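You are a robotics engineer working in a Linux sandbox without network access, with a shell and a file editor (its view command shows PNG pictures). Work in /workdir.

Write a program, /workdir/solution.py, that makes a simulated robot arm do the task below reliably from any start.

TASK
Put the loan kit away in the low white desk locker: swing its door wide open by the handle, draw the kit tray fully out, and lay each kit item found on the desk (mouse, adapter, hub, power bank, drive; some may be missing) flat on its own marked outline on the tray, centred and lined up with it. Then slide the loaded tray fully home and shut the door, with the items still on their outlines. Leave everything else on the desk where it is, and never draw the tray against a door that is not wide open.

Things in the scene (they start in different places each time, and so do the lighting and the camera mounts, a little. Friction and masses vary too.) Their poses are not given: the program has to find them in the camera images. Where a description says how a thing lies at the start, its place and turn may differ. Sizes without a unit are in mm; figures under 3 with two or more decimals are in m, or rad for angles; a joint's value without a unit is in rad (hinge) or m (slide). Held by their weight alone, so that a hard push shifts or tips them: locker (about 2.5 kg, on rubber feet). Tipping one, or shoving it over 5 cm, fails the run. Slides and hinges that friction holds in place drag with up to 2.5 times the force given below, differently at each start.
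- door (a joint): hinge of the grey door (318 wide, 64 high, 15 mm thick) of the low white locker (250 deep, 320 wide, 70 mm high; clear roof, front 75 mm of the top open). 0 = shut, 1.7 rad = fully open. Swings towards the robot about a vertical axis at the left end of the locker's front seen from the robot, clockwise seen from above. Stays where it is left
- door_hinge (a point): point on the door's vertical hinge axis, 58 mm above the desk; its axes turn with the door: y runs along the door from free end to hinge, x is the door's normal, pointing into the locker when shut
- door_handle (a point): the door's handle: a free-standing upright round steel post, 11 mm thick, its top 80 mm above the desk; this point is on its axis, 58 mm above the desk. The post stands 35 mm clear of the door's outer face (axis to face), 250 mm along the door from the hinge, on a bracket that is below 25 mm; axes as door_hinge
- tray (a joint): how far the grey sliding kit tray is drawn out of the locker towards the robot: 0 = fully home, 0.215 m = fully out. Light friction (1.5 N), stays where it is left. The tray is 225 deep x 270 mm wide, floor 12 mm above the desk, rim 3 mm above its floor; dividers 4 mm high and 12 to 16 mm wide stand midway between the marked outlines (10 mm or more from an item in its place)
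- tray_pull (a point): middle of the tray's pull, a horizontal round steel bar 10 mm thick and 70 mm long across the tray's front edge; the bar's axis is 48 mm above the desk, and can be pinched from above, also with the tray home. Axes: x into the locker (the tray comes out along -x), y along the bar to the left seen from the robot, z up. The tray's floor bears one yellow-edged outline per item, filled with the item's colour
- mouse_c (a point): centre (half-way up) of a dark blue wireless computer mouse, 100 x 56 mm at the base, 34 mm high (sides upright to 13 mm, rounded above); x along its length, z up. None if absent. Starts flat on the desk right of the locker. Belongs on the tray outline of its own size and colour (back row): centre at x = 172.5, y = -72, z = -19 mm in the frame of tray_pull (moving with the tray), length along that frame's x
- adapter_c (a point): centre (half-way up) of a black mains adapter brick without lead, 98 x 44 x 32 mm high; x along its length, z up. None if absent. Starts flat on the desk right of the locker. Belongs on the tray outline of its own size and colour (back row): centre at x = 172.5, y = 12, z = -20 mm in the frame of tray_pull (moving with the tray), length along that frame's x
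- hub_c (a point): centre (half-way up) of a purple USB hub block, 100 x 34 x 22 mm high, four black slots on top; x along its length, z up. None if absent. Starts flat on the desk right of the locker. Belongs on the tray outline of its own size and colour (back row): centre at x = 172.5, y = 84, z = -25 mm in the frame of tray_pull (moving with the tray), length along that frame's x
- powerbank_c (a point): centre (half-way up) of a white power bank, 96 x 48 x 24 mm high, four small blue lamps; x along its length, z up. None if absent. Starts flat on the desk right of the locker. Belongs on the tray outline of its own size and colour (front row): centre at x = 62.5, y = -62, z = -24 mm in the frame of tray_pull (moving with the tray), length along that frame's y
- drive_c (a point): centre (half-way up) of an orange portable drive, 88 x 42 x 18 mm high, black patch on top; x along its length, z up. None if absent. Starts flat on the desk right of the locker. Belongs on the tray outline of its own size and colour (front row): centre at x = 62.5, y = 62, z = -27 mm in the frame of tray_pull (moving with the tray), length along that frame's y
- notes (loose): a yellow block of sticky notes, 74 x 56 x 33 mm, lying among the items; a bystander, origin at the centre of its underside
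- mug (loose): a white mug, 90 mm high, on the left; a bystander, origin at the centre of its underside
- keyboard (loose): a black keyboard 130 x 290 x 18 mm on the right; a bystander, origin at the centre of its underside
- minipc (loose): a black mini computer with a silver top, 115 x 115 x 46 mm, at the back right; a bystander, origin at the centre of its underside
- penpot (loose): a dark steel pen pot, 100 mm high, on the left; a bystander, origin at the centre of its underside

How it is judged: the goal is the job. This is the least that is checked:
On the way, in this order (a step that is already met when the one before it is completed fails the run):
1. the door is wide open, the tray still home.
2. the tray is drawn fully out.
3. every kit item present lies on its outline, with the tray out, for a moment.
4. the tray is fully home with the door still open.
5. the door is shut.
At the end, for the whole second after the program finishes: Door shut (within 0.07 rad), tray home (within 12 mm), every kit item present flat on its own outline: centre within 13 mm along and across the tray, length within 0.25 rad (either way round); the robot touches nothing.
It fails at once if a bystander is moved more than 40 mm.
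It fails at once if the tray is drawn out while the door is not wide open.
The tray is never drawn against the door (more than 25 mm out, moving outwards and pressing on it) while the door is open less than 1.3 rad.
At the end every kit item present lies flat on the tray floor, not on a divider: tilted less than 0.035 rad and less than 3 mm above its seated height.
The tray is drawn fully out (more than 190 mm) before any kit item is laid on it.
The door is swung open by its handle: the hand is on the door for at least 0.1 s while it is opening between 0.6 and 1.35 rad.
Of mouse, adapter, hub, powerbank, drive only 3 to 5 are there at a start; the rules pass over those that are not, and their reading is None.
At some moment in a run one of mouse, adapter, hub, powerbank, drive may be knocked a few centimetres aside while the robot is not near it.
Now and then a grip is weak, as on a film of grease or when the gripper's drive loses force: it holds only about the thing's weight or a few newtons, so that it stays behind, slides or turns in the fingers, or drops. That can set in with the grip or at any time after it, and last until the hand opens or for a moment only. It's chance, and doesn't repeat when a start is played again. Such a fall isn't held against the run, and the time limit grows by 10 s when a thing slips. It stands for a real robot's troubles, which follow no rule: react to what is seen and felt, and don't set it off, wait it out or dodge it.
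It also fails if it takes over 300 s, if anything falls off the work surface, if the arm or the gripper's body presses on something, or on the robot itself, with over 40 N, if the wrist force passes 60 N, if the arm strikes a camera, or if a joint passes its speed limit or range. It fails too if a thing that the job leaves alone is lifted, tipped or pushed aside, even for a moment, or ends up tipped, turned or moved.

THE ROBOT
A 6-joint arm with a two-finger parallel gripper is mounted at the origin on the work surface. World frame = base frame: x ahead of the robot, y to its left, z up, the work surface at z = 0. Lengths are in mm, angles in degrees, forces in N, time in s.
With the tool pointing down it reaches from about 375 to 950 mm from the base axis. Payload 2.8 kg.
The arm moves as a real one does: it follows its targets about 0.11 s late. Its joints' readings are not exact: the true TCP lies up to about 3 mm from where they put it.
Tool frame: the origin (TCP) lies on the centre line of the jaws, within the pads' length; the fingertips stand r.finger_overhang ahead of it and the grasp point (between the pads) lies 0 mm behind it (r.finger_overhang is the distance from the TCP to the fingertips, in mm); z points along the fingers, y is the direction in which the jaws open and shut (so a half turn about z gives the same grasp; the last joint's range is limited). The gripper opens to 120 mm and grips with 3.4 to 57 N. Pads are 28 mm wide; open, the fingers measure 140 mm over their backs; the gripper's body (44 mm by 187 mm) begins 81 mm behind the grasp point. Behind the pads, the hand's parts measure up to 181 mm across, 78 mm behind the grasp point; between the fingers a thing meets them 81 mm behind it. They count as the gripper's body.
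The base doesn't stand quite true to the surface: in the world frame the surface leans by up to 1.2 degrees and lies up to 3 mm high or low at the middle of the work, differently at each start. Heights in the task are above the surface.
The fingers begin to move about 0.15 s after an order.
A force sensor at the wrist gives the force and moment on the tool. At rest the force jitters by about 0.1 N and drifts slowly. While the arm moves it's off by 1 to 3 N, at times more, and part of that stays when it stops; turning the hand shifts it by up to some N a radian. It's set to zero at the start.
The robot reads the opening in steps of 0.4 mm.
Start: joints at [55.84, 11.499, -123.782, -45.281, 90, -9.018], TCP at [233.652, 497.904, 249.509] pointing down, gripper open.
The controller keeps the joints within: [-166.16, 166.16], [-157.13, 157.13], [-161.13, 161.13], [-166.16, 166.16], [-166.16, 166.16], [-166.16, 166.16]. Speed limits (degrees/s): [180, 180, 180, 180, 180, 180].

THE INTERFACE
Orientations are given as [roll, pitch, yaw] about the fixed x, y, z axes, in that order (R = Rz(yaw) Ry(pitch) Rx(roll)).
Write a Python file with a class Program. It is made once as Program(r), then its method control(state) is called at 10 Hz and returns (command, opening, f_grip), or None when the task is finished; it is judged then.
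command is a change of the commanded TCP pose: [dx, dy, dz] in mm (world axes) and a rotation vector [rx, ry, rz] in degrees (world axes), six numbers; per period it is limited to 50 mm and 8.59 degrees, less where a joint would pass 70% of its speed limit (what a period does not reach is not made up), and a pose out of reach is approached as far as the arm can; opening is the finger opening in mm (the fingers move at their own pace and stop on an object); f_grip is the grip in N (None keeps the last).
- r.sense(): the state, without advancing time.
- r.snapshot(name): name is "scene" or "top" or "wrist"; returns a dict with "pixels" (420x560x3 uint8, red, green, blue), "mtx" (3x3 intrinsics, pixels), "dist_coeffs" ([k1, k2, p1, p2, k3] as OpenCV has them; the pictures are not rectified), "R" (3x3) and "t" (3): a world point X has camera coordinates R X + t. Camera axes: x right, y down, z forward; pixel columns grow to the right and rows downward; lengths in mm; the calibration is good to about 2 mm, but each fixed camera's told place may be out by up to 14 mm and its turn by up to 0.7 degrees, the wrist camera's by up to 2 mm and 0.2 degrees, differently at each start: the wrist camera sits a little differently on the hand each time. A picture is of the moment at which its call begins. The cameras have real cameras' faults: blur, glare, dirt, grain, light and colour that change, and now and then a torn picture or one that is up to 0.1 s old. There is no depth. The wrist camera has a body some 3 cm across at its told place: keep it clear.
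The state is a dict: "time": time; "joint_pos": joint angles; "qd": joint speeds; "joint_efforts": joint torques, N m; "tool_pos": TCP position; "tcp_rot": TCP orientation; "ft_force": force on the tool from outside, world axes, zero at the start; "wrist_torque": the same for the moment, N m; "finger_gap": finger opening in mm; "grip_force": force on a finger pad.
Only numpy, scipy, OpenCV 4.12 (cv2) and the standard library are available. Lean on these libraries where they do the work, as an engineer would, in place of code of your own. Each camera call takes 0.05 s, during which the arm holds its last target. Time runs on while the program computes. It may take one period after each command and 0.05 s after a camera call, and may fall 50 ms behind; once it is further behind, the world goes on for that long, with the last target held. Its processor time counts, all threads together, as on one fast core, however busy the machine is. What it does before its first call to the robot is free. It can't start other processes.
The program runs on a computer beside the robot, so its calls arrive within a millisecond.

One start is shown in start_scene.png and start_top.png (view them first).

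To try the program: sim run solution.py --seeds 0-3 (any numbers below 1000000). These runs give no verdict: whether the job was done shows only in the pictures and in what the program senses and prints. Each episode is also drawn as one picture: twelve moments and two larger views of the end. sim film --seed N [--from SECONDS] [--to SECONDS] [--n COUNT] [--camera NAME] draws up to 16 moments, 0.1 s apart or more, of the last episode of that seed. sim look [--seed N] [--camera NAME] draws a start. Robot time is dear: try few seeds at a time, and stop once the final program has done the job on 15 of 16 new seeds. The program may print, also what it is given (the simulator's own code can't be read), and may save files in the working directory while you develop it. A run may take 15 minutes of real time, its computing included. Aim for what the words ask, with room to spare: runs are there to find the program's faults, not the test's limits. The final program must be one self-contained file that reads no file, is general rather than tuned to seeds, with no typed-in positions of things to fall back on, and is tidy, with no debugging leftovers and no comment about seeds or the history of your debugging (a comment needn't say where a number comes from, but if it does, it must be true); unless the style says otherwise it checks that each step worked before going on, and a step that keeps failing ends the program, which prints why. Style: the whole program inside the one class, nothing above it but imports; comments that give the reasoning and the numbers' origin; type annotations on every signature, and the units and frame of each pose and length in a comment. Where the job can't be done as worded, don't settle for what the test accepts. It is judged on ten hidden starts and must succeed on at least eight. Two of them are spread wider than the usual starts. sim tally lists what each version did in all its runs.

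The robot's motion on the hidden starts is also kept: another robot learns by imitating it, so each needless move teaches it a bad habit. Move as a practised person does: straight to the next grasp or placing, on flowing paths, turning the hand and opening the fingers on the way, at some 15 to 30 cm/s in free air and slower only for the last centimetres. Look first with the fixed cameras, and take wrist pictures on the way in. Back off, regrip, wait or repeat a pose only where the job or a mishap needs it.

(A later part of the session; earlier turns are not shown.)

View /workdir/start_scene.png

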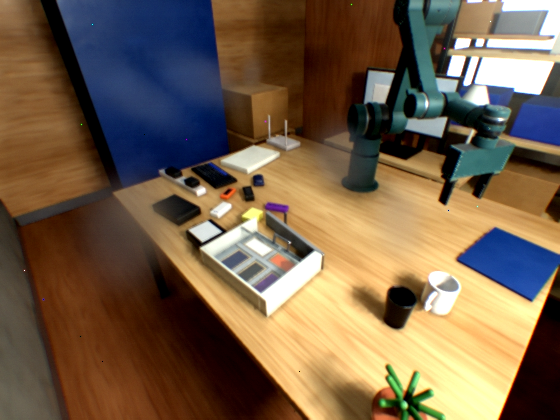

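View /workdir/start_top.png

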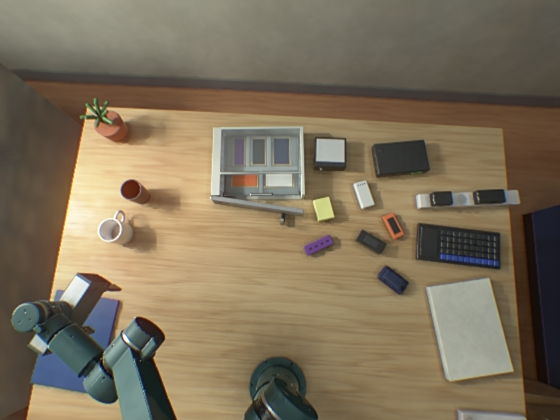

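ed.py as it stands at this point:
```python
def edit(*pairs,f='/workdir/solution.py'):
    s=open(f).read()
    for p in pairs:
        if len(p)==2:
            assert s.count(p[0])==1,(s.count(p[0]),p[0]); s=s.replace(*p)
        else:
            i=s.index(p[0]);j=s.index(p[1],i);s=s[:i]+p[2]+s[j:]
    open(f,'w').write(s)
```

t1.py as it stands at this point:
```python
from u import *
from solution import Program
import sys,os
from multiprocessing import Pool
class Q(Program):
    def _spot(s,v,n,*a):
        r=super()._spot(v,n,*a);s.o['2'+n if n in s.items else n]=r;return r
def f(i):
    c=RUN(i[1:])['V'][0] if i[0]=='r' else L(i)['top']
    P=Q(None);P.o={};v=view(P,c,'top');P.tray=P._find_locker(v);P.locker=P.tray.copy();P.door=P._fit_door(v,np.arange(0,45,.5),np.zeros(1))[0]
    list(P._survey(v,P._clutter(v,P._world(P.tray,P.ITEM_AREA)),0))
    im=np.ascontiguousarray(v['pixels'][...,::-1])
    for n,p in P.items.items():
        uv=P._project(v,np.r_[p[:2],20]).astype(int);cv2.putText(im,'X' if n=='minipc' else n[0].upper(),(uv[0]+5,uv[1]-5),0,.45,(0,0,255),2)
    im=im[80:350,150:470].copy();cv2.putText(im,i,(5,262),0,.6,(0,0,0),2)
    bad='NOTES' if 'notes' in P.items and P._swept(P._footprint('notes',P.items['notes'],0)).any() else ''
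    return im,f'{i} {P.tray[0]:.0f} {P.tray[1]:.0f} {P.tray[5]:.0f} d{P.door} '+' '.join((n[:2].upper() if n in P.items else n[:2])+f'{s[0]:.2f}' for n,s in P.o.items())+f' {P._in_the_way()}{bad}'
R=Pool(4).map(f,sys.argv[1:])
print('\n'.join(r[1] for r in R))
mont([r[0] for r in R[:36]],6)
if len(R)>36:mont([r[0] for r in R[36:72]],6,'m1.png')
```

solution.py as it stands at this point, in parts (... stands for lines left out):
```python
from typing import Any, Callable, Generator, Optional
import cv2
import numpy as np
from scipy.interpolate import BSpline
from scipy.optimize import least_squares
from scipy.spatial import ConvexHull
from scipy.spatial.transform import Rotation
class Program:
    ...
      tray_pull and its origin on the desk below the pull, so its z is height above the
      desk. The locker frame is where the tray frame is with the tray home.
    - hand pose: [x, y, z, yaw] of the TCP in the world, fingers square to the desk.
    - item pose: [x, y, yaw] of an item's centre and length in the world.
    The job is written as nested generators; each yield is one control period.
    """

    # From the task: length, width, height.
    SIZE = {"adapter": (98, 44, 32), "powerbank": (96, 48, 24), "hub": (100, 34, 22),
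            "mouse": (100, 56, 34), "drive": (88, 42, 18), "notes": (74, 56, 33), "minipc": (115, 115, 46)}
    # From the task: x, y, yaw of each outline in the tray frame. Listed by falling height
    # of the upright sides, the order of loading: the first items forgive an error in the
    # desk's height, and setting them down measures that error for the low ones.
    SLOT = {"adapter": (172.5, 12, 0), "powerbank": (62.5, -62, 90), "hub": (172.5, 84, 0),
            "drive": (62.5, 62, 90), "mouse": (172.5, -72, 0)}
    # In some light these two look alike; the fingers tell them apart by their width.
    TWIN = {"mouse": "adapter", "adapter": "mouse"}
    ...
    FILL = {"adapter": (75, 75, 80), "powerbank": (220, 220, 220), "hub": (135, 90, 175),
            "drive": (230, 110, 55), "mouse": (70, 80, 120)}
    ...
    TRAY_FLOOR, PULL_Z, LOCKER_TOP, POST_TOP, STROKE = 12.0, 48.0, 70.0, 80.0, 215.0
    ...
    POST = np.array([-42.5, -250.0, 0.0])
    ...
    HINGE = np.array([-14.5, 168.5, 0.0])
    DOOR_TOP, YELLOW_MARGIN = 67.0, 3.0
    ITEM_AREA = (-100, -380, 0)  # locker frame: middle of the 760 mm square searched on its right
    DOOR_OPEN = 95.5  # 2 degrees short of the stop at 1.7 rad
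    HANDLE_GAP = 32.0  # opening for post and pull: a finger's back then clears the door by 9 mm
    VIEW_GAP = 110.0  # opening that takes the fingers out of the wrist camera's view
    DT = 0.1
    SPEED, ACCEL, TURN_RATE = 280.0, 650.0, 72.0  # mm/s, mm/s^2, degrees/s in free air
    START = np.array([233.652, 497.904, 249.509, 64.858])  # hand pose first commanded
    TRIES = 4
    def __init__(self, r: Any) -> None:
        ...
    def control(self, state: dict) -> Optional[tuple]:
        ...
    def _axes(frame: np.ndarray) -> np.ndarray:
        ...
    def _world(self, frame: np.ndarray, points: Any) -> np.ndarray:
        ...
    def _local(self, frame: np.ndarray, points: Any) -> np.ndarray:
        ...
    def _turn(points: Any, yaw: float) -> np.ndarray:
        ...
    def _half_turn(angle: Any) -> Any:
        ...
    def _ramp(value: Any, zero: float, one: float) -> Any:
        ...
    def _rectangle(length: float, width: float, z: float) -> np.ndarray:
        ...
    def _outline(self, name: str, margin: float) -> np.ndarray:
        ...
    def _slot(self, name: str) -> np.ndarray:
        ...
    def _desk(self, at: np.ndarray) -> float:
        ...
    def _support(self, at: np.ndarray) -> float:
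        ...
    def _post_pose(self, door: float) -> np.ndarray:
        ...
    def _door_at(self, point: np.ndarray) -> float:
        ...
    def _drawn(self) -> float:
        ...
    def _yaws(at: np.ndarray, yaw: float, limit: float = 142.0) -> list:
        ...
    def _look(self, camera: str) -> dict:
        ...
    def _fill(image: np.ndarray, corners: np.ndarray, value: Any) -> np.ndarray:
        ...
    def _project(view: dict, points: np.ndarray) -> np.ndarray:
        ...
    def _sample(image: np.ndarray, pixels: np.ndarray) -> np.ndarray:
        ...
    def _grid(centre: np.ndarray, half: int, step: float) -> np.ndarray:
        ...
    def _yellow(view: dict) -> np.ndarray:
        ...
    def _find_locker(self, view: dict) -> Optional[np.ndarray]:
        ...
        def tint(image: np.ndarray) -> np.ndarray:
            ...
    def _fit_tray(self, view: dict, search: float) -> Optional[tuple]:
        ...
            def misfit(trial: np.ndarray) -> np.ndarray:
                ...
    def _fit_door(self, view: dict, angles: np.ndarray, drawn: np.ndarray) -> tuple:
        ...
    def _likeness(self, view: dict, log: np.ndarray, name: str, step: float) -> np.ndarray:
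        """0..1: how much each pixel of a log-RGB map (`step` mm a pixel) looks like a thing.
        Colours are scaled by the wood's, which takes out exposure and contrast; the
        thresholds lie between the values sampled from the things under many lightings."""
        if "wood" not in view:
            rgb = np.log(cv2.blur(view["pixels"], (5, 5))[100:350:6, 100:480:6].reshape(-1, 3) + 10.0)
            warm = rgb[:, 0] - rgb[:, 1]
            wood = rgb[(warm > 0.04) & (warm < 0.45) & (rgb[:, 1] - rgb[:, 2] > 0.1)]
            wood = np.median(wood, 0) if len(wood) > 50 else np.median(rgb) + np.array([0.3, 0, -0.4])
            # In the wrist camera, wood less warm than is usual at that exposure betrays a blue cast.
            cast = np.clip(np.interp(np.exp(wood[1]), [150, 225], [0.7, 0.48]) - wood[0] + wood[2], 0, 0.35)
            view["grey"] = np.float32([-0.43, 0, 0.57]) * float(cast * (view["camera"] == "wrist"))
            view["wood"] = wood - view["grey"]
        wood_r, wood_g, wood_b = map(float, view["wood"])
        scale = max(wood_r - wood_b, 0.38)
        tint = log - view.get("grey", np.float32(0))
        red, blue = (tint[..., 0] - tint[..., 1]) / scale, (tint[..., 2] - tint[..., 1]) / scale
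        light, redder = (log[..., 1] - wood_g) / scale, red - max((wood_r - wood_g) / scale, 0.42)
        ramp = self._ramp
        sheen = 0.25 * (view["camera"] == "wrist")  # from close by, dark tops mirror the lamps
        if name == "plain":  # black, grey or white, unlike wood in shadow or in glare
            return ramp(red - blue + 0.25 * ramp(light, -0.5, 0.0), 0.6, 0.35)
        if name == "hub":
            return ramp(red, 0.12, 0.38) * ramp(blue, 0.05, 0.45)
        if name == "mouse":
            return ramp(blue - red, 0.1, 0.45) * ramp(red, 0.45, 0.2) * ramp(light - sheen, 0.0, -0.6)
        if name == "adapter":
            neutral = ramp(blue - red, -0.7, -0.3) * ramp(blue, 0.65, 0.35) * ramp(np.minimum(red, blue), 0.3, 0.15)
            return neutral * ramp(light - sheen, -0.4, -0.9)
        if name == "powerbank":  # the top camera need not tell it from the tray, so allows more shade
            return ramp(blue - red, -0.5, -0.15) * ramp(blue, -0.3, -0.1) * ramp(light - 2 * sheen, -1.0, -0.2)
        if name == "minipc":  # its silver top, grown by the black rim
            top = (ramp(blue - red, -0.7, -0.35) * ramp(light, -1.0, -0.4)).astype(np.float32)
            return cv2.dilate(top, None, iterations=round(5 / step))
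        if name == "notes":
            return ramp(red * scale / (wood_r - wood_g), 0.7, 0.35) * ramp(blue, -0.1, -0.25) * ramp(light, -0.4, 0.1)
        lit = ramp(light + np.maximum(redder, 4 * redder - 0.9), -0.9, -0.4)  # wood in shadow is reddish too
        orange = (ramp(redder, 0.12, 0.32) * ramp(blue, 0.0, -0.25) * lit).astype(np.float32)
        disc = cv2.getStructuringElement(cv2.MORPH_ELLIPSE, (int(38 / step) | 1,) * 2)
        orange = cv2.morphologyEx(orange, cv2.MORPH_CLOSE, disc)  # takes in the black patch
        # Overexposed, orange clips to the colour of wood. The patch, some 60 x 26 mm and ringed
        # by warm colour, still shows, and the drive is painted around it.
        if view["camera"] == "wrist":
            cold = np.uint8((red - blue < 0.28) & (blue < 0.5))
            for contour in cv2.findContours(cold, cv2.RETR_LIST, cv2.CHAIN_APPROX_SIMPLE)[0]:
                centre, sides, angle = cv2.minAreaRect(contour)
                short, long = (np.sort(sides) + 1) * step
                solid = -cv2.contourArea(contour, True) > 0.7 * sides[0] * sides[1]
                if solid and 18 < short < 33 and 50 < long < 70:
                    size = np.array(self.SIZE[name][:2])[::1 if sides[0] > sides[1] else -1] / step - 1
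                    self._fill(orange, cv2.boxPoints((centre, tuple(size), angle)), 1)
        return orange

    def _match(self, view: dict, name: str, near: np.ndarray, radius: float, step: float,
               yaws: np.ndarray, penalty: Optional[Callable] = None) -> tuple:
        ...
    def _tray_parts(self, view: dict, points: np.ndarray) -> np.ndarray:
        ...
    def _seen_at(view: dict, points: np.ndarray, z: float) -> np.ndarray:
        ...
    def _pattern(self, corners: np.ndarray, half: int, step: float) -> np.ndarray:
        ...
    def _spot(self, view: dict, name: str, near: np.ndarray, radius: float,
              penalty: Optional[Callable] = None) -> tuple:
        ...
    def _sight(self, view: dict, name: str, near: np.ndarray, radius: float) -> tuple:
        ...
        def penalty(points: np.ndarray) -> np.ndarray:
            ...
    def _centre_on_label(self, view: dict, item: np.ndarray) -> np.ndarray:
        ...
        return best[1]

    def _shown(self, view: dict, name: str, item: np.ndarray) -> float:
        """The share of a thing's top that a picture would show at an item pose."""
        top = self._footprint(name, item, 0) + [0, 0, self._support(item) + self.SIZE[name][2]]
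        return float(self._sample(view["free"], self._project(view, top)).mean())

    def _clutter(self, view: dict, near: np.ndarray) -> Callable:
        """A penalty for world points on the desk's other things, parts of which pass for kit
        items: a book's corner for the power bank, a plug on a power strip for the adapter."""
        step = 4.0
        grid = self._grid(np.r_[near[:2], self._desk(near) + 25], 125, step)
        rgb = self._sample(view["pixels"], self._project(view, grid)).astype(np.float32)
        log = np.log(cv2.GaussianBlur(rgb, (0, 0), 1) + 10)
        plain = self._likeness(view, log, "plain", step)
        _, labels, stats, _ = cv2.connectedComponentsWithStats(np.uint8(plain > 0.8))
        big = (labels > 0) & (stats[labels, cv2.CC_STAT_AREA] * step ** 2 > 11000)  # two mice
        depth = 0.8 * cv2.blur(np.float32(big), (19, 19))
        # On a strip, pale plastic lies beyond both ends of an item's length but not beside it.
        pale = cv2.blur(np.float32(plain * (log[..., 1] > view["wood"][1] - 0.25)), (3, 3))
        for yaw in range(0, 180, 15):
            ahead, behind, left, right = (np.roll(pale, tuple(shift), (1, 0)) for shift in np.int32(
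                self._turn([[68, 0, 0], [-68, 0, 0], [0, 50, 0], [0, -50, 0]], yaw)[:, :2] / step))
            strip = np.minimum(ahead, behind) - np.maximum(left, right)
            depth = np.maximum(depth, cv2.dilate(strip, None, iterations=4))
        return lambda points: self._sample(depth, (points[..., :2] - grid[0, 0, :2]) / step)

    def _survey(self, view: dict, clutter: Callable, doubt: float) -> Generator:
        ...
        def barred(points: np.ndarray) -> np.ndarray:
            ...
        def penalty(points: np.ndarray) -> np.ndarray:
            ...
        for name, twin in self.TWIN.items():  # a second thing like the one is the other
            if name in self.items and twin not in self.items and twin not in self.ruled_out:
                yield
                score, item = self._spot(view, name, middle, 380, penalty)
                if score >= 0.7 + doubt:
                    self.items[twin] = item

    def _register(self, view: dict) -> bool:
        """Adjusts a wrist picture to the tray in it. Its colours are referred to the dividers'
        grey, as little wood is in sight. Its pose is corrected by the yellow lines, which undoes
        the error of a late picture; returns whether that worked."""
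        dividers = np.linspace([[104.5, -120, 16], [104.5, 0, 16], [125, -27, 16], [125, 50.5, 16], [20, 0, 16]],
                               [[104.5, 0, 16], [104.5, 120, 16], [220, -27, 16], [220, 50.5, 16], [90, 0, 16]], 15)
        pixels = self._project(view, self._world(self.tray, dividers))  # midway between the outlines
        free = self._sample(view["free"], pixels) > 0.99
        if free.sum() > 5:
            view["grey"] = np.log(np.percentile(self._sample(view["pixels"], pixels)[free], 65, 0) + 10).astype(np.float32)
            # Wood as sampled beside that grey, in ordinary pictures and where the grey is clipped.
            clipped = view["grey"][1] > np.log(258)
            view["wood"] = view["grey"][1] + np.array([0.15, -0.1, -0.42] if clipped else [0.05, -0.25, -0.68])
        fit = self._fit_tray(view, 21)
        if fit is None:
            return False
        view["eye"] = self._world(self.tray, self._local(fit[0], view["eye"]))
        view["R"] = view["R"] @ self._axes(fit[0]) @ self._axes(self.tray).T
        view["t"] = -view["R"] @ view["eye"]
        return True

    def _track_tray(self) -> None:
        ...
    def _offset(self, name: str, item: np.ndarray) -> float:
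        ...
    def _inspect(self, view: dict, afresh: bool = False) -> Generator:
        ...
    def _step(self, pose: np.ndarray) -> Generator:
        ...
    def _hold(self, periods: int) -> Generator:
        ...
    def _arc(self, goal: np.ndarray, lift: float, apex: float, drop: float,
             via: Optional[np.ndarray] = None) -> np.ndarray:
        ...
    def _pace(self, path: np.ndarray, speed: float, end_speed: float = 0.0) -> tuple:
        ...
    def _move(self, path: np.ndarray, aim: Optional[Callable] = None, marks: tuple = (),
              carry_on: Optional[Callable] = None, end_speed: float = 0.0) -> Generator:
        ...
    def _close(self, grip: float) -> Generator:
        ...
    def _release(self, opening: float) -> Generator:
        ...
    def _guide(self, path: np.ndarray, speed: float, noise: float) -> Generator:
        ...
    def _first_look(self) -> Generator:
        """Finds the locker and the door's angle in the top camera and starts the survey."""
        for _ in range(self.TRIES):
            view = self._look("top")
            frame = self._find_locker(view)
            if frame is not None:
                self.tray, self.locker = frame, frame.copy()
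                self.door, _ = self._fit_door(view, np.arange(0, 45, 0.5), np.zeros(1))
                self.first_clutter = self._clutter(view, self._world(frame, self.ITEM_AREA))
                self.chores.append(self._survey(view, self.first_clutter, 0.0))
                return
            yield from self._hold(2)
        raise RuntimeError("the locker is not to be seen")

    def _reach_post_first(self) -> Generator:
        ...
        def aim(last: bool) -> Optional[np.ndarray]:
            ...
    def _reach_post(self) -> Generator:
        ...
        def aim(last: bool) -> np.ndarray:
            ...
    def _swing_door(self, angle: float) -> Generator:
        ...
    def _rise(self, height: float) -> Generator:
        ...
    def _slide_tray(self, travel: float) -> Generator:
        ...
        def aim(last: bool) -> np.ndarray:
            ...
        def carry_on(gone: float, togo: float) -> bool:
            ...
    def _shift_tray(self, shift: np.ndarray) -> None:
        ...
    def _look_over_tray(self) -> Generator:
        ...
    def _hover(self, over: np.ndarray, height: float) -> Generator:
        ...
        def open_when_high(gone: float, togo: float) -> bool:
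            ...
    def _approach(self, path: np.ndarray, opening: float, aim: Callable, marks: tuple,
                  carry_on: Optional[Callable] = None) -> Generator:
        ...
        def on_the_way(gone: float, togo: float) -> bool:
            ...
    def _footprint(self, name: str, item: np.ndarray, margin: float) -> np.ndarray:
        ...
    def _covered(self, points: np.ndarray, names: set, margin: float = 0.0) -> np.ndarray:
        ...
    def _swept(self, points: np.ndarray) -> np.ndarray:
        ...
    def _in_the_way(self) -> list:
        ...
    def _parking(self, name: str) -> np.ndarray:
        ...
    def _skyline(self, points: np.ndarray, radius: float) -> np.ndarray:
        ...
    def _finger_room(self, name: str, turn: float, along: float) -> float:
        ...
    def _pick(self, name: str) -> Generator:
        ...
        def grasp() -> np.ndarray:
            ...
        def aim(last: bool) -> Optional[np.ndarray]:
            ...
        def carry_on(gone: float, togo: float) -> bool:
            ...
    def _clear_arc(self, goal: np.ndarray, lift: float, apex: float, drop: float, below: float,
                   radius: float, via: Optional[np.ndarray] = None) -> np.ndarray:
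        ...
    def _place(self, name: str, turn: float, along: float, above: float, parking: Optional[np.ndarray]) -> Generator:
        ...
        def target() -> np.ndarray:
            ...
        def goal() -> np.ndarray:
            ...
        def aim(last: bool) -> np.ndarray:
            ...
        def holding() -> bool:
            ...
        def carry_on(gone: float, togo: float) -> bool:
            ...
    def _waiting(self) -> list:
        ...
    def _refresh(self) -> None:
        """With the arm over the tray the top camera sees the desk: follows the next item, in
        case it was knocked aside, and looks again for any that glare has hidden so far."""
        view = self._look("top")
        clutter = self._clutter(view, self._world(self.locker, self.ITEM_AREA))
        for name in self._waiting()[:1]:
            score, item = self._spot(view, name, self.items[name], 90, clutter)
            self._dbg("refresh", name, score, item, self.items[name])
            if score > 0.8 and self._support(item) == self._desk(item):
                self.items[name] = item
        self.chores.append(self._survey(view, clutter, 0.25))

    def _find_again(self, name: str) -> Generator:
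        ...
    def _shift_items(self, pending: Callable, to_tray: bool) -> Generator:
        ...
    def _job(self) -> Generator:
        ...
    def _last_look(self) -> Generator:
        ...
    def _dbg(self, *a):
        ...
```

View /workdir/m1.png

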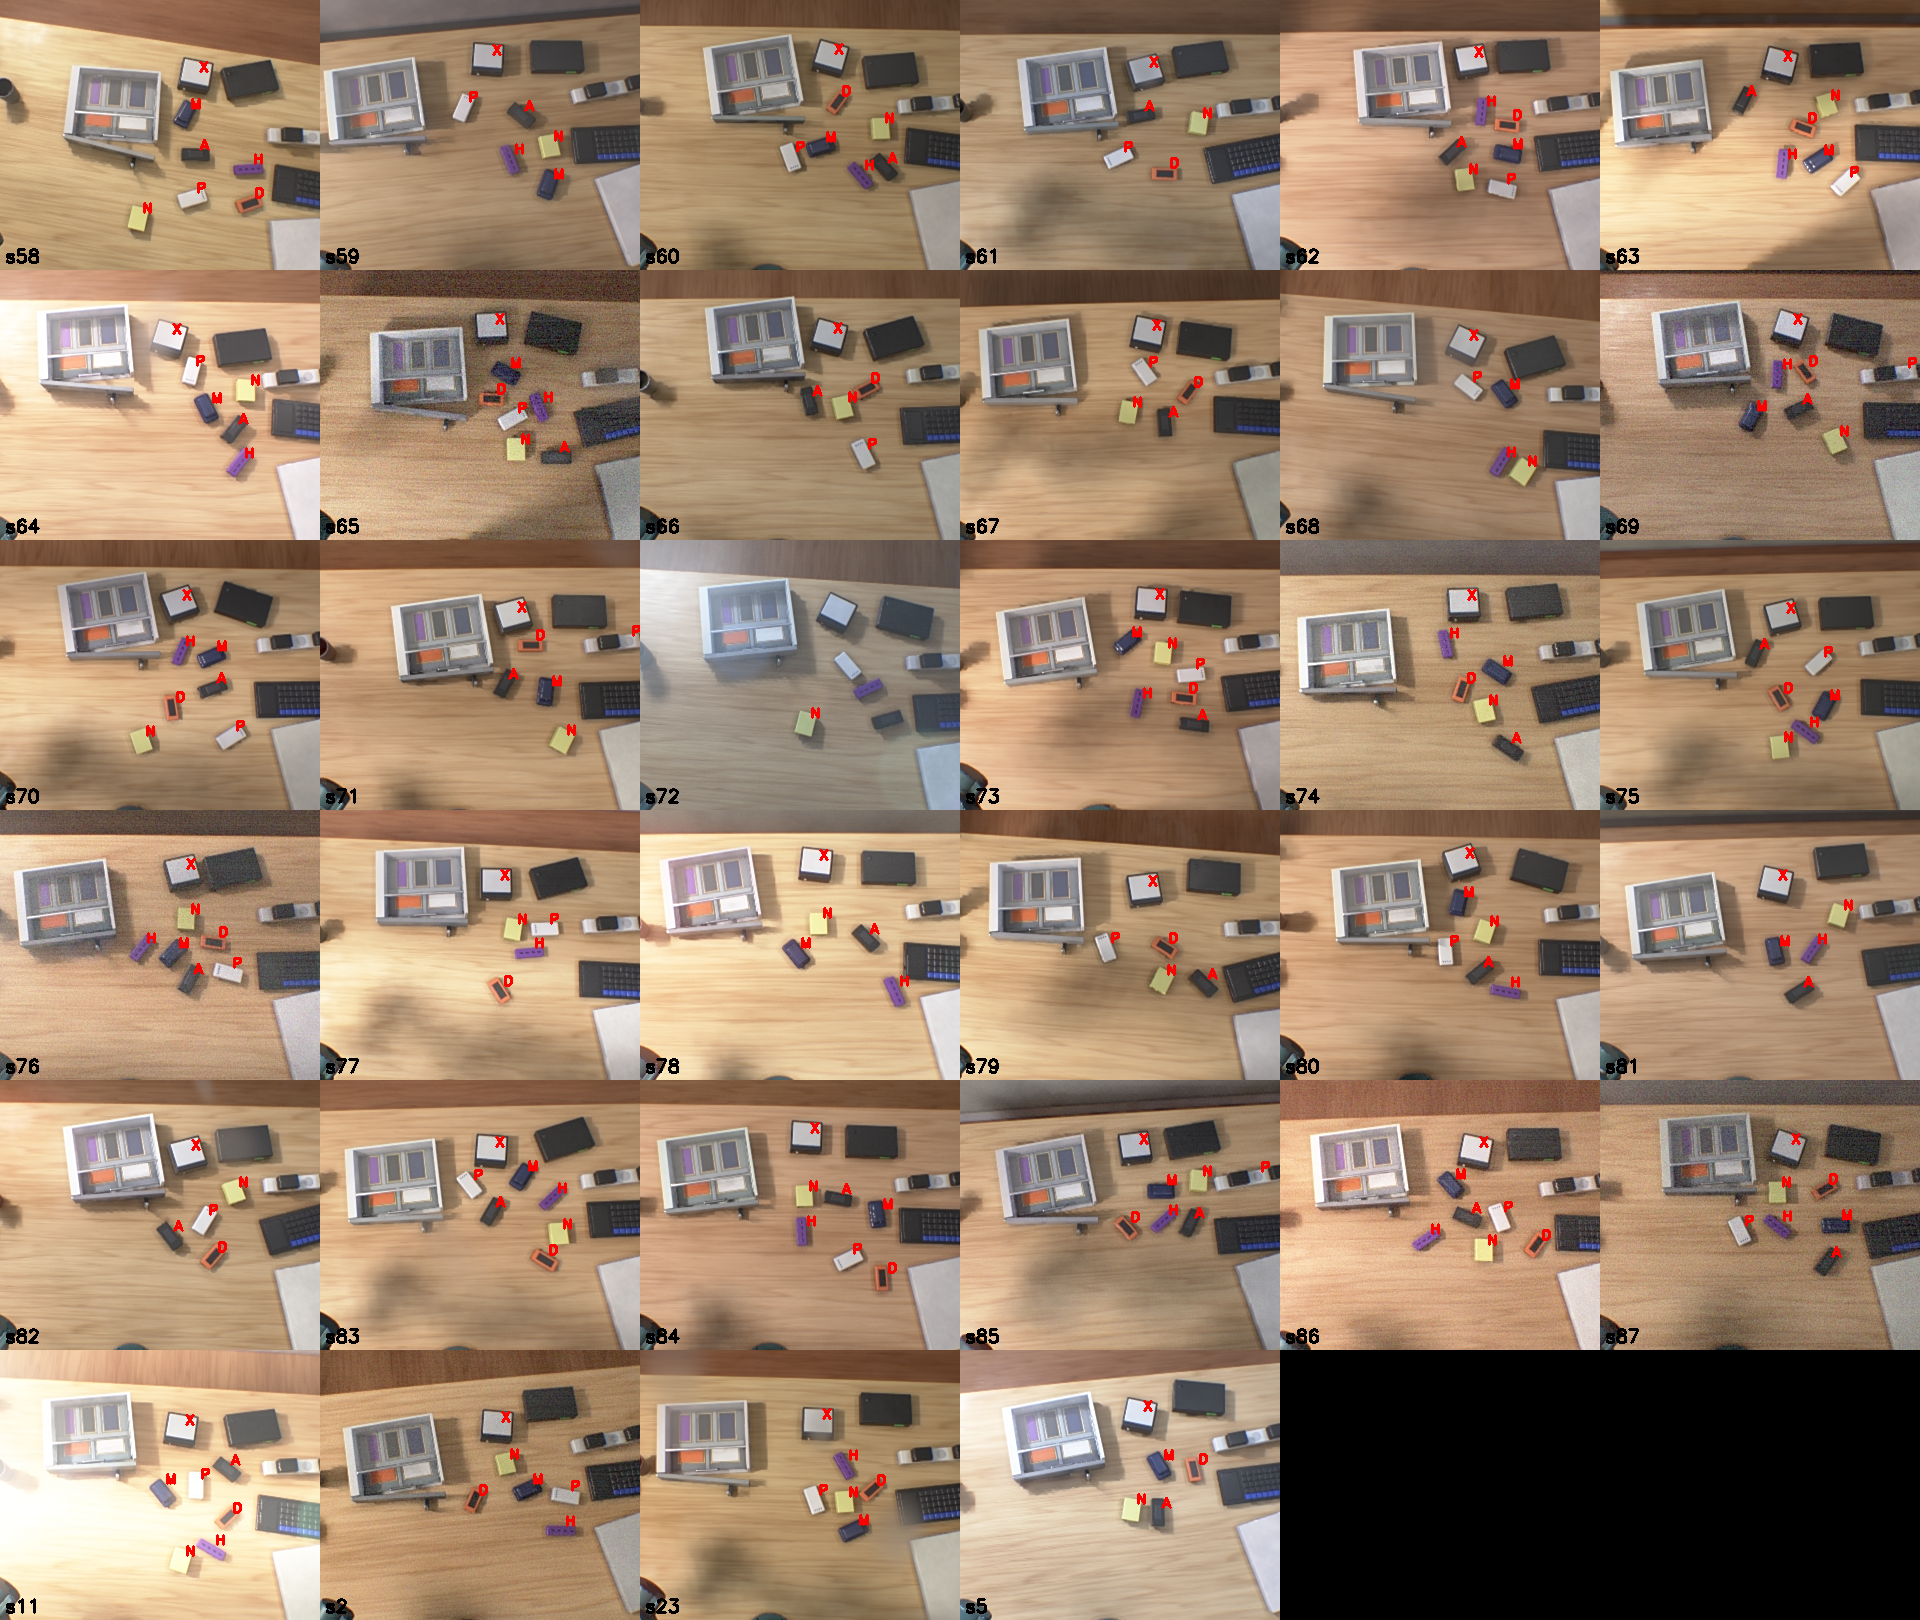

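```bash
cd /workdir; python3 - <<'E'
from ed import edit
edit(('"minipc": (115, 115, 46)}','"minipc": (115, 115, 46),\n            "strip": (340, 56, 36)}'),
('# From the task: length, width, height.','# Length, width, height: from the task, but for the power strip, measured in top pictures.'),
('''        if name == "plain":  # black, grey or white, unlike wood in shadow or in glare
''','''        if name in ("plain", "strip"):  # black, grey or white, unlike wood in shadow or in glare
'''),
('    def _clutter(','    def _register','''    def _clutter(self, view: dict) -> Callable:
        """Refers a fixed camera's colours to the locker's white and the wood on its right. Returns
        a penalty for world points on big plain things, whose corners can pass for kit items."""
        step = 4.0
        grid = self._grid(self._world(self.locker, self.ITEM_AREA) + [0, 0, 25], 125, step)
        rgb = self._sample(view["pixels"], self._project(view, grid)).astype(np.float32)
        log = np.log(cv2.GaussianBlur(rgb, (0, 0), 1) + 10)
        locker = self._project(view, self._world(self.locker, self._grid(np.array([120, 10, 40]), 14, 8)))
        grey = np.log(self._sample(cv2.blur(view["pixels"], (3, 3)), locker) + 10.0).reshape(-1, 3)
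        grey = grey[(grey[:, 1] >= np.median(grey[:, 1])) & (grey.max(1) <= np.percentile(grey.max(1), 85))]
        view["grey"] = np.median(grey - grey[:, 1:2], 0).astype(np.float32)
        view["wood"] = np.median(log[55:175, 80:200], (0, 1)) - view["grey"]
        _, labels, stats, _ = cv2.connectedComponentsWithStats(np.uint8(self._likeness(view, log, "plain", step) > 0.8))
        big = (labels > 0) & (stats[labels, cv2.CC_STAT_AREA] * step ** 2 > 18000)  # three mice
        depth = 0.8 * cv2.blur(np.float32(big), (19, 19))
        return lambda points: self._sample(depth, (points[..., :2] - grid[0, 0, :2]) / step)

    def _survey(self, view: dict, clutter: Callable, doubt: float) -> Generator:
        """Adds the things not yet known that a fixed camera shows right of the locker, asking
        for `doubt` more than the usual score. It runs beside the motion, one search a period."""
        middle = self._world(self.locker, self.ITEM_AREA)
        margin = 15 if view["camera"] == "top" else 35  # the two cameras disagree by some 20 mm

        def barred(points: np.ndarray) -> np.ndarray:
            x, y, _ = np.moveaxis(self._local(self.tray, points), -1, 0)
            return 9.0 * (((x > -30) & (y > -150)) | self._covered(points * [1, 1, 0], set(self.items), margin))

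        def penalty(points: np.ndarray) -> np.ndarray:
            return barred(points) + clutter(points) + 9.0 * (np.linalg.norm(points, axis=-1) > 930)

        # First the look-alikes: the computer's top, and the strip's plugs and bare stretches.
        for name in ("minipc", "strip") if view["camera"] == "top" else ():
            if name not in self.items:
                yield
                score, item = self._match(view, name, middle, 480, 8.0, np.arange(0, 180, 6), barred)
                self._dbg("big", name, score)
                if score > 0.7:
                    self.items[name] = item
        found = {}
        for name in [name for name in (*self.SLOT, "notes") if name not in self.items and name not in self.ruled_out]:
            yield
            found[name] = self._spot(view, name, middle, 380, penalty)
        # The rounded mouse scores some 0.2 less than a box.
        for name in sorted(found, key=lambda name: -found[name][0] - 0.2 * (name == "mouse")):
            # Absent things score up to 0.45, or 0.65 if they are just black or white.
            (score, item), least = found[name], doubt + (0.7 if name in ("powerbank", "adapter") else 0.5)
            if score >= least and barred(item * [1, 1, 0]):
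                yield  # a better match has claimed this spot
                score, item = self._spot(view, name, middle, 380, penalty)
            if score >= least:
                self.items[name] = item
        for name, twin in self.TWIN.items():  # a second thing like the one is the other
            if name in self.items and twin not in self.items and twin not in self.ruled_out:
                yield
                score, item = self._spot(view, name, middle, 380, penalty)
                if score >= 0.7 + doubt:
                    self.items[twin] = item

'''),
('self._clutter(view, self._world(frame, self.ITEM_AREA))','self._clutter(view)'),
('self._clutter(view, self._world(self.locker, self.ITEM_AREA))','self._clutter(view)'),
('''self.first_clutter, 0.0))
''','''self.first_clutter, 0.0))
                scene = self._look("scene")  # for an item hidden by dirt on the top camera's lens
                self.chores.append(self._survey(scene, self._clutter(scene), 0.3))
'''),
)
edit(("    list(P._survey(v,P._clutter(v,P._world(P.tray,P.ITEM_AREA)),0))\n","""    P._dbg=lambda a,n,s:P.o.__setitem__(n,(s,));list(P._survey(v,P._clutter(v),0));o=P.o;P.o={};known=set(P.items)
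    if i[0]=='s': w=view(P,L(i)['scene'],'scene');list(P._survey(w,P._clutter(w),.3))
    sc=' | '+' '.join(n[:2]+f'{s[0]:.2f}' for n,s in P.o.items())+' '.join(' +'+n for n in set(P.items)-known);P.o=o
"""),("+f' {P._in_the_way()}{bad}'","+sc+bad"),("if n in P.items else n[:2]","if n in known else n[:2]"),(" {P.tray[0]:.0f} {P.tray[1]:.0f} {P.tray[5]:.0f} d{P.door}",""),f='t1.py')
E
export OPENBLAS_NUM_THREADS=1; python3 t1.py $(for i in $(seq 0 87); do echo s$i; done) r22
```

```text
s0 MI1.21 ST1.12 ad0.58 po0.61 HU1.19 DR1.03 MO1.11 NO1.33 2m0.18 | ad0.77 po0.86 2m0.97
s1 MI1.11 ST1.09 AD1.24 PO1.23 HU1.23 DR0.99 MO1.09 NO1.23 | 
s2 MI1.18 ST1.14 ad0.56 PO1.26 HU1.22 DR0.99 MO1.06 NO1.31 2m0.20 | ad1.05 +adapter
s3 MI1.30 ST1.16 ad0.52 PO1.35 HU1.26 DR1.09 MO1.12 NO1.46 2m0.21 | ad0.85 2m0.88
s4 MI1.24 ST1.15 AD1.18 PO1.34 HU1.23 dr0.40 MO1.08 NO1.34 | dr0.25
s5 MI1.12 ST1.17 AD1.17 po0.43 hu0.31 DR1.02 MO1.11 NO1.27 | po0.45 hu0.33
s6 MI1.22 ST1.17 AD1.29 PO1.31 HU1.27 DR0.82 mo0.31 NO1.27 2a0.18 | mo0.35 2a0.67
s7 MI1.26 ST1.09 AD1.25 PO1.36 HU1.23 dr0.41 mo0.30 NO1.33 2a0.22 | dr0.17 mo0.17 2a0.31
s8 MI1.16 ST1.15 ad0.45 PO1.42 HU1.18 DR1.01 MO1.12 NO1.30 2m0.22 | ad0.75 2m0.25
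s9 MI1.17 ST1.05 AD1.09 PO1.27 HU1.18 DR0.71 MO1.05 NO1.18 | 
s10 MI1.26 ST1.15 ad0.54 PO1.32 hu0.30 DR0.97 MO1.08 NO1.35 2m0.22 | ad0.34 hu0.35 2m0.25
s11 MI1.25 ST1.09 AD1.22 PO1.18 HU1.20 DR0.73 MO0.74 NO0.70 | 
s12 MI1.09 ST1.11 AD1.23 PO1.38 hu0.33 dr0.40 MO0.95 NO1.41 | hu0.21 dr0.25
s13 MI1.15 ST1.12 AD1.18 PO1.28 HU1.15 DR0.96 mo0.30 NO1.36 2a0.30 | mo0.15 2a0.21
s14 MI1.13 ST1.13 AD1.24 PO1.30 HU1.20 dr0.36 MO1.13 NO1.25 | dr0.27
s15 MI1.26 ST1.13 AD1.25 PO1.34 hu0.35 dr0.41 MO1.10 NO1.40 | hu0.14 dr0.19
s16 MI1.20 ST1.16 ad0.52 PO1.37 hu0.21 DR0.97 MO1.09 NO1.32 2m0.20 | ad0.95 hu0.28 2m0.71
s17 MI1.30 ST1.12 ad0.54 PO1.37 HU1.25 dr0.40 MO1.04 NO1.31 2m0.16 | ad0.69 dr0.26 2m0.29
s18 MI1.16 ST1.09 AD1.20 PO1.29 HU1.23 DR0.88 MO1.05 NO1.22 | 
s19 MI1.25 ST1.14 ad0.59 po0.39 HU1.20 DR0.98 MO1.05 NO1.29 2m0.19 | ad0.93 po0.38 2m0.95
s20 MI1.25 ST1.17 AD1.05 PO1.19 hu0.25 DR0.87 mo0.35 NO1.33 2a0.26 | hu0.26 mo0.39 2a0.63
s21 MI1.27 ST1.19 AD1.19 PO1.41 HU1.17 DR1.00 MO1.18 NO1.26 | 
s22 MI1.28 ST1.10 ad0.61 PO1.25 HU1.02 DR0.87 MO1.14 NO1.32 2m0.19 | ad0.78 2m0.37
s23 MI1.18 ST1.10 ad0.63 PO1.39 HU1.22 DR0.96 MO1.05 NO1.36 2m0.19 | ad0.44 2m0.30
s24 MI1.30 ST1.15 AD1.21 po0.46 HU1.21 DR1.00 MO1.09 NO1.30 | po0.27
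s25 MI1.25 ST1.10 ad0.19 PO1.18 HU1.23 DR1.10 MO1.04 NO1.32 2m0.20 | ad0.19 2m0.16
s26 MI1.32 ST1.13 AD1.18 PO1.28 HU1.22 DR0.92 MO1.12 NO1.38 | 
s27 MI1.28 ST1.17 AD1.20 PO1.35 HU1.24 DR0.98 MO1.12 NO1.36 | 
s28 MI1.35 ST1.17 AD1.20 PO1.35 hu0.26 DR0.92 mo0.25 NO1.38 2a0.19 | hu0.20 mo0.13 2a0.18
s29 MI1.23 ST1.16 AD1.22 PO1.36 hu0.31 DR1.00 mo0.32 NO1.32 2a0.23 | hu0.19 mo0.17 2a0.17
s30 MI1.17 ST1.14 AD1.26 PO1.27 HU1.21 DR0.95 mo0.32 NO1.40 2a0.28 | mo0.22 2a0.22
s31 MI1.24 ST1.15 AD1.21 po0.63 HU1.21 DR0.95 MO1.09 NO1.39 | po0.22
s32 MI1.07 ST1.16 ad0.59 PO1.36 HU1.20 DR0.96 MO1.01 NO1.27 2m0.15 | ad0.38 2m0.46
s33 MI1.35 ST1.17 AD1.25 PO1.29 HU1.23 DR1.02 MO1.03 NO1.33 | 
s34 MI1.26 ST1.19 ad0.62 PO1.29 HU1.24 DR0.91 MO1.04 NO1.34 2m0.18 | ad0.43 2m0.28
s35 MI1.18 ST1.13 AD1.28 PO1.28 HU1.19 dr0.39 mo0.35 NO1.32 2a0.29 | dr0.26 mo0.97 +mouse
s36 MI1.11 ST1.11 AD1.23 PO1.33 HU1.22 DR1.00 MO1.04 NO1.37 | 
s37 MI1.27 ST1.20 AD1.28 PO1.31 HU1.19 DR1.02 MO1.05 NO1.25 | 
s38 MI1.18 ST1.11 AD1.26 PO1.35 HU1.25 DR0.95 MO1.07 NO1.37 | 
s39 MI0.72 ST1.14 AD1.09 PO1.04 HU1.23 dr0.27 mo0.23 NO1.31 2a0.44 | dr0.40 mo1.14 +mouse
s40 MI1.35 ST1.16 AD1.17 po0.60 HU1.24 dr0.32 MO1.10 NO1.29 | po0.76 dr0.25
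s41 MI1.13 ST1.16 AD1.26 PO1.28 hu0.29 DR0.97 MO1.10 NO1.28 | hu0.24
s42 MI1.20 ST1.11 ad0.53 PO1.30 hu0.27 DR0.92 MO1.06 NO1.32 2m0.23 | ad0.49 hu0.27 2m0.25
s43 MI1.34 ST1.12 AD1.23 PO1.33 HU1.22 DR0.82 MO1.15 NO1.31 | 
s44 MI1.23 ST1.12 AD1.25 PO1.31 hu0.35 DR0.85 MO1.08 NO1.33 | hu0.21
s45 MI1.36 ST1.14 ad0.48 PO1.29 hu0.31 DR0.95 MO1.16 NO1.34 2m0.15 | ad0.53 hu0.24 2m0.43
s46 MI1.23 ST1.20 AD1.19 PO1.32 HU1.25 dr0.46 MO1.10 NO1.38 | dr0.33
s47 MI1.24 ST1.17 ad0.13 PO1.29 hu0.31 DR0.99 MO1.04 NO1.29 2m0.14 | ad0.35 hu0.27 2m0.23
s48 MI1.22 ST1.16 AD1.12 PO1.38 HU1.19 DR0.94 mo0.39 NO1.38 2a0.18 | mo0.14 2a0.34
s49 MI1.12 ST1.10 AD1.16 PO1.41 hu0.31 DR1.01 mo0.36 NO1.30 2a0.20 | hu0.45 mo0.82 +mouse
s50 MI1.23 ST1.14 AD1.27 PO1.31 HU1.19 dr0.42 mo0.29 NO1.33 2a0.25 | dr0.29 mo0.33 2a0.41
s51 MI1.32 ST1.17 ad0.51 po0.63 HU1.22 DR0.91 MO1.11 NO1.33 2m0.18 | ad0.35 po0.60 2m0.27
s52 MI1.22 ST1.16 AD1.23 PO1.30 HU1.23 DR0.94 MO1.06 NO1.27 | 
s53 MI1.22 ST1.19 AD1.26 PO1.39 HU1.21 DR0.92 MO1.17 NO1.34 | 
s54 MI1.18 ST1.15 AD1.10 PO1.34 hu0.28 DR0.94 MO1.13 NO1.18 | hu0.26
s55 MI1.16 ST1.14 AD1.19 po0.64 HU1.17 DR1.01 MO1.09 NO1.33 | po0.55
s56 MI1.09 ST1.12 AD1.14 PO1.28 hu0.35 DR0.84 MO1.11 NO1.19 | hu0.23
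s57 MI1.18 ST1.10 AD1.22 PO1.36 HU1.14 DR0.95 MO1.09 NO1.38 | 
s58 MI1.18 ST1.14 AD1.18 PO1.21 HU1.24 DR1.13 MO0.99 NO1.31 | 
s59 MI1.08 ST1.12 AD1.16 PO1.41 HU1.17 dr0.41 MO1.10 NO1.36 | dr0.28
s60 MI1.20 ST1.13 AD1.24 PO1.43 HU1.23 DR0.99 MO0.98 NO1.35 | 
s61 MI1.10 ST1.12 AD1.25 PO1.41 hu0.28 DR0.98 mo0.37 NO1.35 2a0.40 | hu0.34 mo0.26 2a0.89
s62 MI1.28 ST1.14 AD1.17 PO1.33 HU1.15 DR0.90 MO1.12 NO1.35 | 
s63 MI1.28 ST1.16 AD1.18 PO1.25 HU1.23 DR0.77 MO1.06 NO1.22 | 
s64 MI0.76 ST1.10 AD1.18 PO1.29 HU1.19 dr0.36 MO1.09 NO1.26 | dr0.19
s65 MI1.21 ST1.06 AD1.12 PO1.36 HU1.17 DR0.79 MO1.02 NO1.37 | 
s66 MI1.19 ST1.08 AD1.20 PO1.30 hu0.30 DR1.03 mo0.32 NO1.37 2a0.24 | hu0.29 mo0.28 2a0.91
s67 MI1.24 ST1.17 AD1.24 PO1.27 hu0.33 DR0.98 mo0.29 NO1.38 2a0.14 | hu0.49 mo0.33 2a0.71
s68 MI0.91 ST1.19 ad0.59 PO1.29 HU1.23 dr0.37 MO1.13 NO1.39 2m0.17 | ad0.76 dr0.42 2m0.64
s69 MI1.13 ST1.11 AD1.17 po0.63 HU1.16 DR0.97 MO0.99 NO1.30 | po0.59
s70 MI1.29 ST1.11 AD1.21 PO1.22 HU1.20 DR0.94 MO1.10 NO1.27 | 
s71 MI1.23 ST1.12 AD1.20 po0.40 hu0.27 DR1.04 MO1.09 NO1.30 | po0.24 hu0.37
s72 MI1.02 ST1.05 AD1.19 PO1.22 HU1.12 dr0.33 mo0.25 NO1.33 2a0.39 | dr0.27 mo0.27 2a0.88
s73 MI1.21 ST1.17 AD1.20 PO1.32 HU1.19 DR0.86 MO1.06 NO1.30 | 
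s74 MI1.18 ST1.12 AD1.27 po0.62 HU1.20 DR0.89 MO1.16 NO1.36 | po0.82
s75 MI1.33 ST1.13 AD1.18 PO1.27 HU1.20 DR0.94 MO1.05 NO1.30 | 
s76 MI1.22 ST1.09 AD1.16 PO1.26 HU1.17 DR0.97 MO0.77 NO1.24 | 
s77 MI1.26 ST1.17 ad0.38 PO1.26 HU1.28 DR1.02 mo0.29 NO1.30 | ad0.32 mo0.24
s78 MI1.22 ST1.12 AD1.30 po0.54 HU1.24 dr0.41 MO0.96 NO1.21 | po0.65 dr0.32
s79 MI1.30 ST1.18 AD1.25 PO1.39 hu0.32 DR0.95 mo0.32 NO1.40 2a0.16 | hu0.30 mo0.23 2a0.60
s80 MI1.23 ST1.16 AD1.13 PO1.40 HU1.23 dr0.40 MO1.12 NO1.30 | dr0.71
s81 MI1.19 ST1.16 AD1.26 po0.64 HU1.18 dr0.37 MO1.02 NO1.28 | po0.55 dr0.31
s82 MI1.17 ST1.15 AD1.25 PO1.36 hu0.30 DR0.96 mo0.35 NO1.38 2a0.39 | hu0.24 mo0.21 2a0.50
s83 MI1.25 ST1.17 AD1.21 PO1.37 HU1.23 DR0.97 MO1.14 NO1.36 | 
s84 MI1.23 ST1.16 AD1.25 PO1.34 HU1.20 DR0.96 MO1.04 NO1.29 | 
s85 MI1.32 ST1.18 AD1.22 po0.56 HU1.19 DR0.90 MO1.15 NO1.26 | po0.91
s86 MI1.23 ST1.10 AD1.20 PO1.37 HU1.17 DR0.91 MO1.07 NO1.25 | 
s87 MI1.22 ST1.08 AD1.23 PO1.40 HU1.19 DR0.87 MO1.09 NO1.31 | 
r22 MI1.25 ST1.09 ad0.60 PO1.27 HU1.03 DR0.88 MO1.16 NO1.33 2m0.18 |
```

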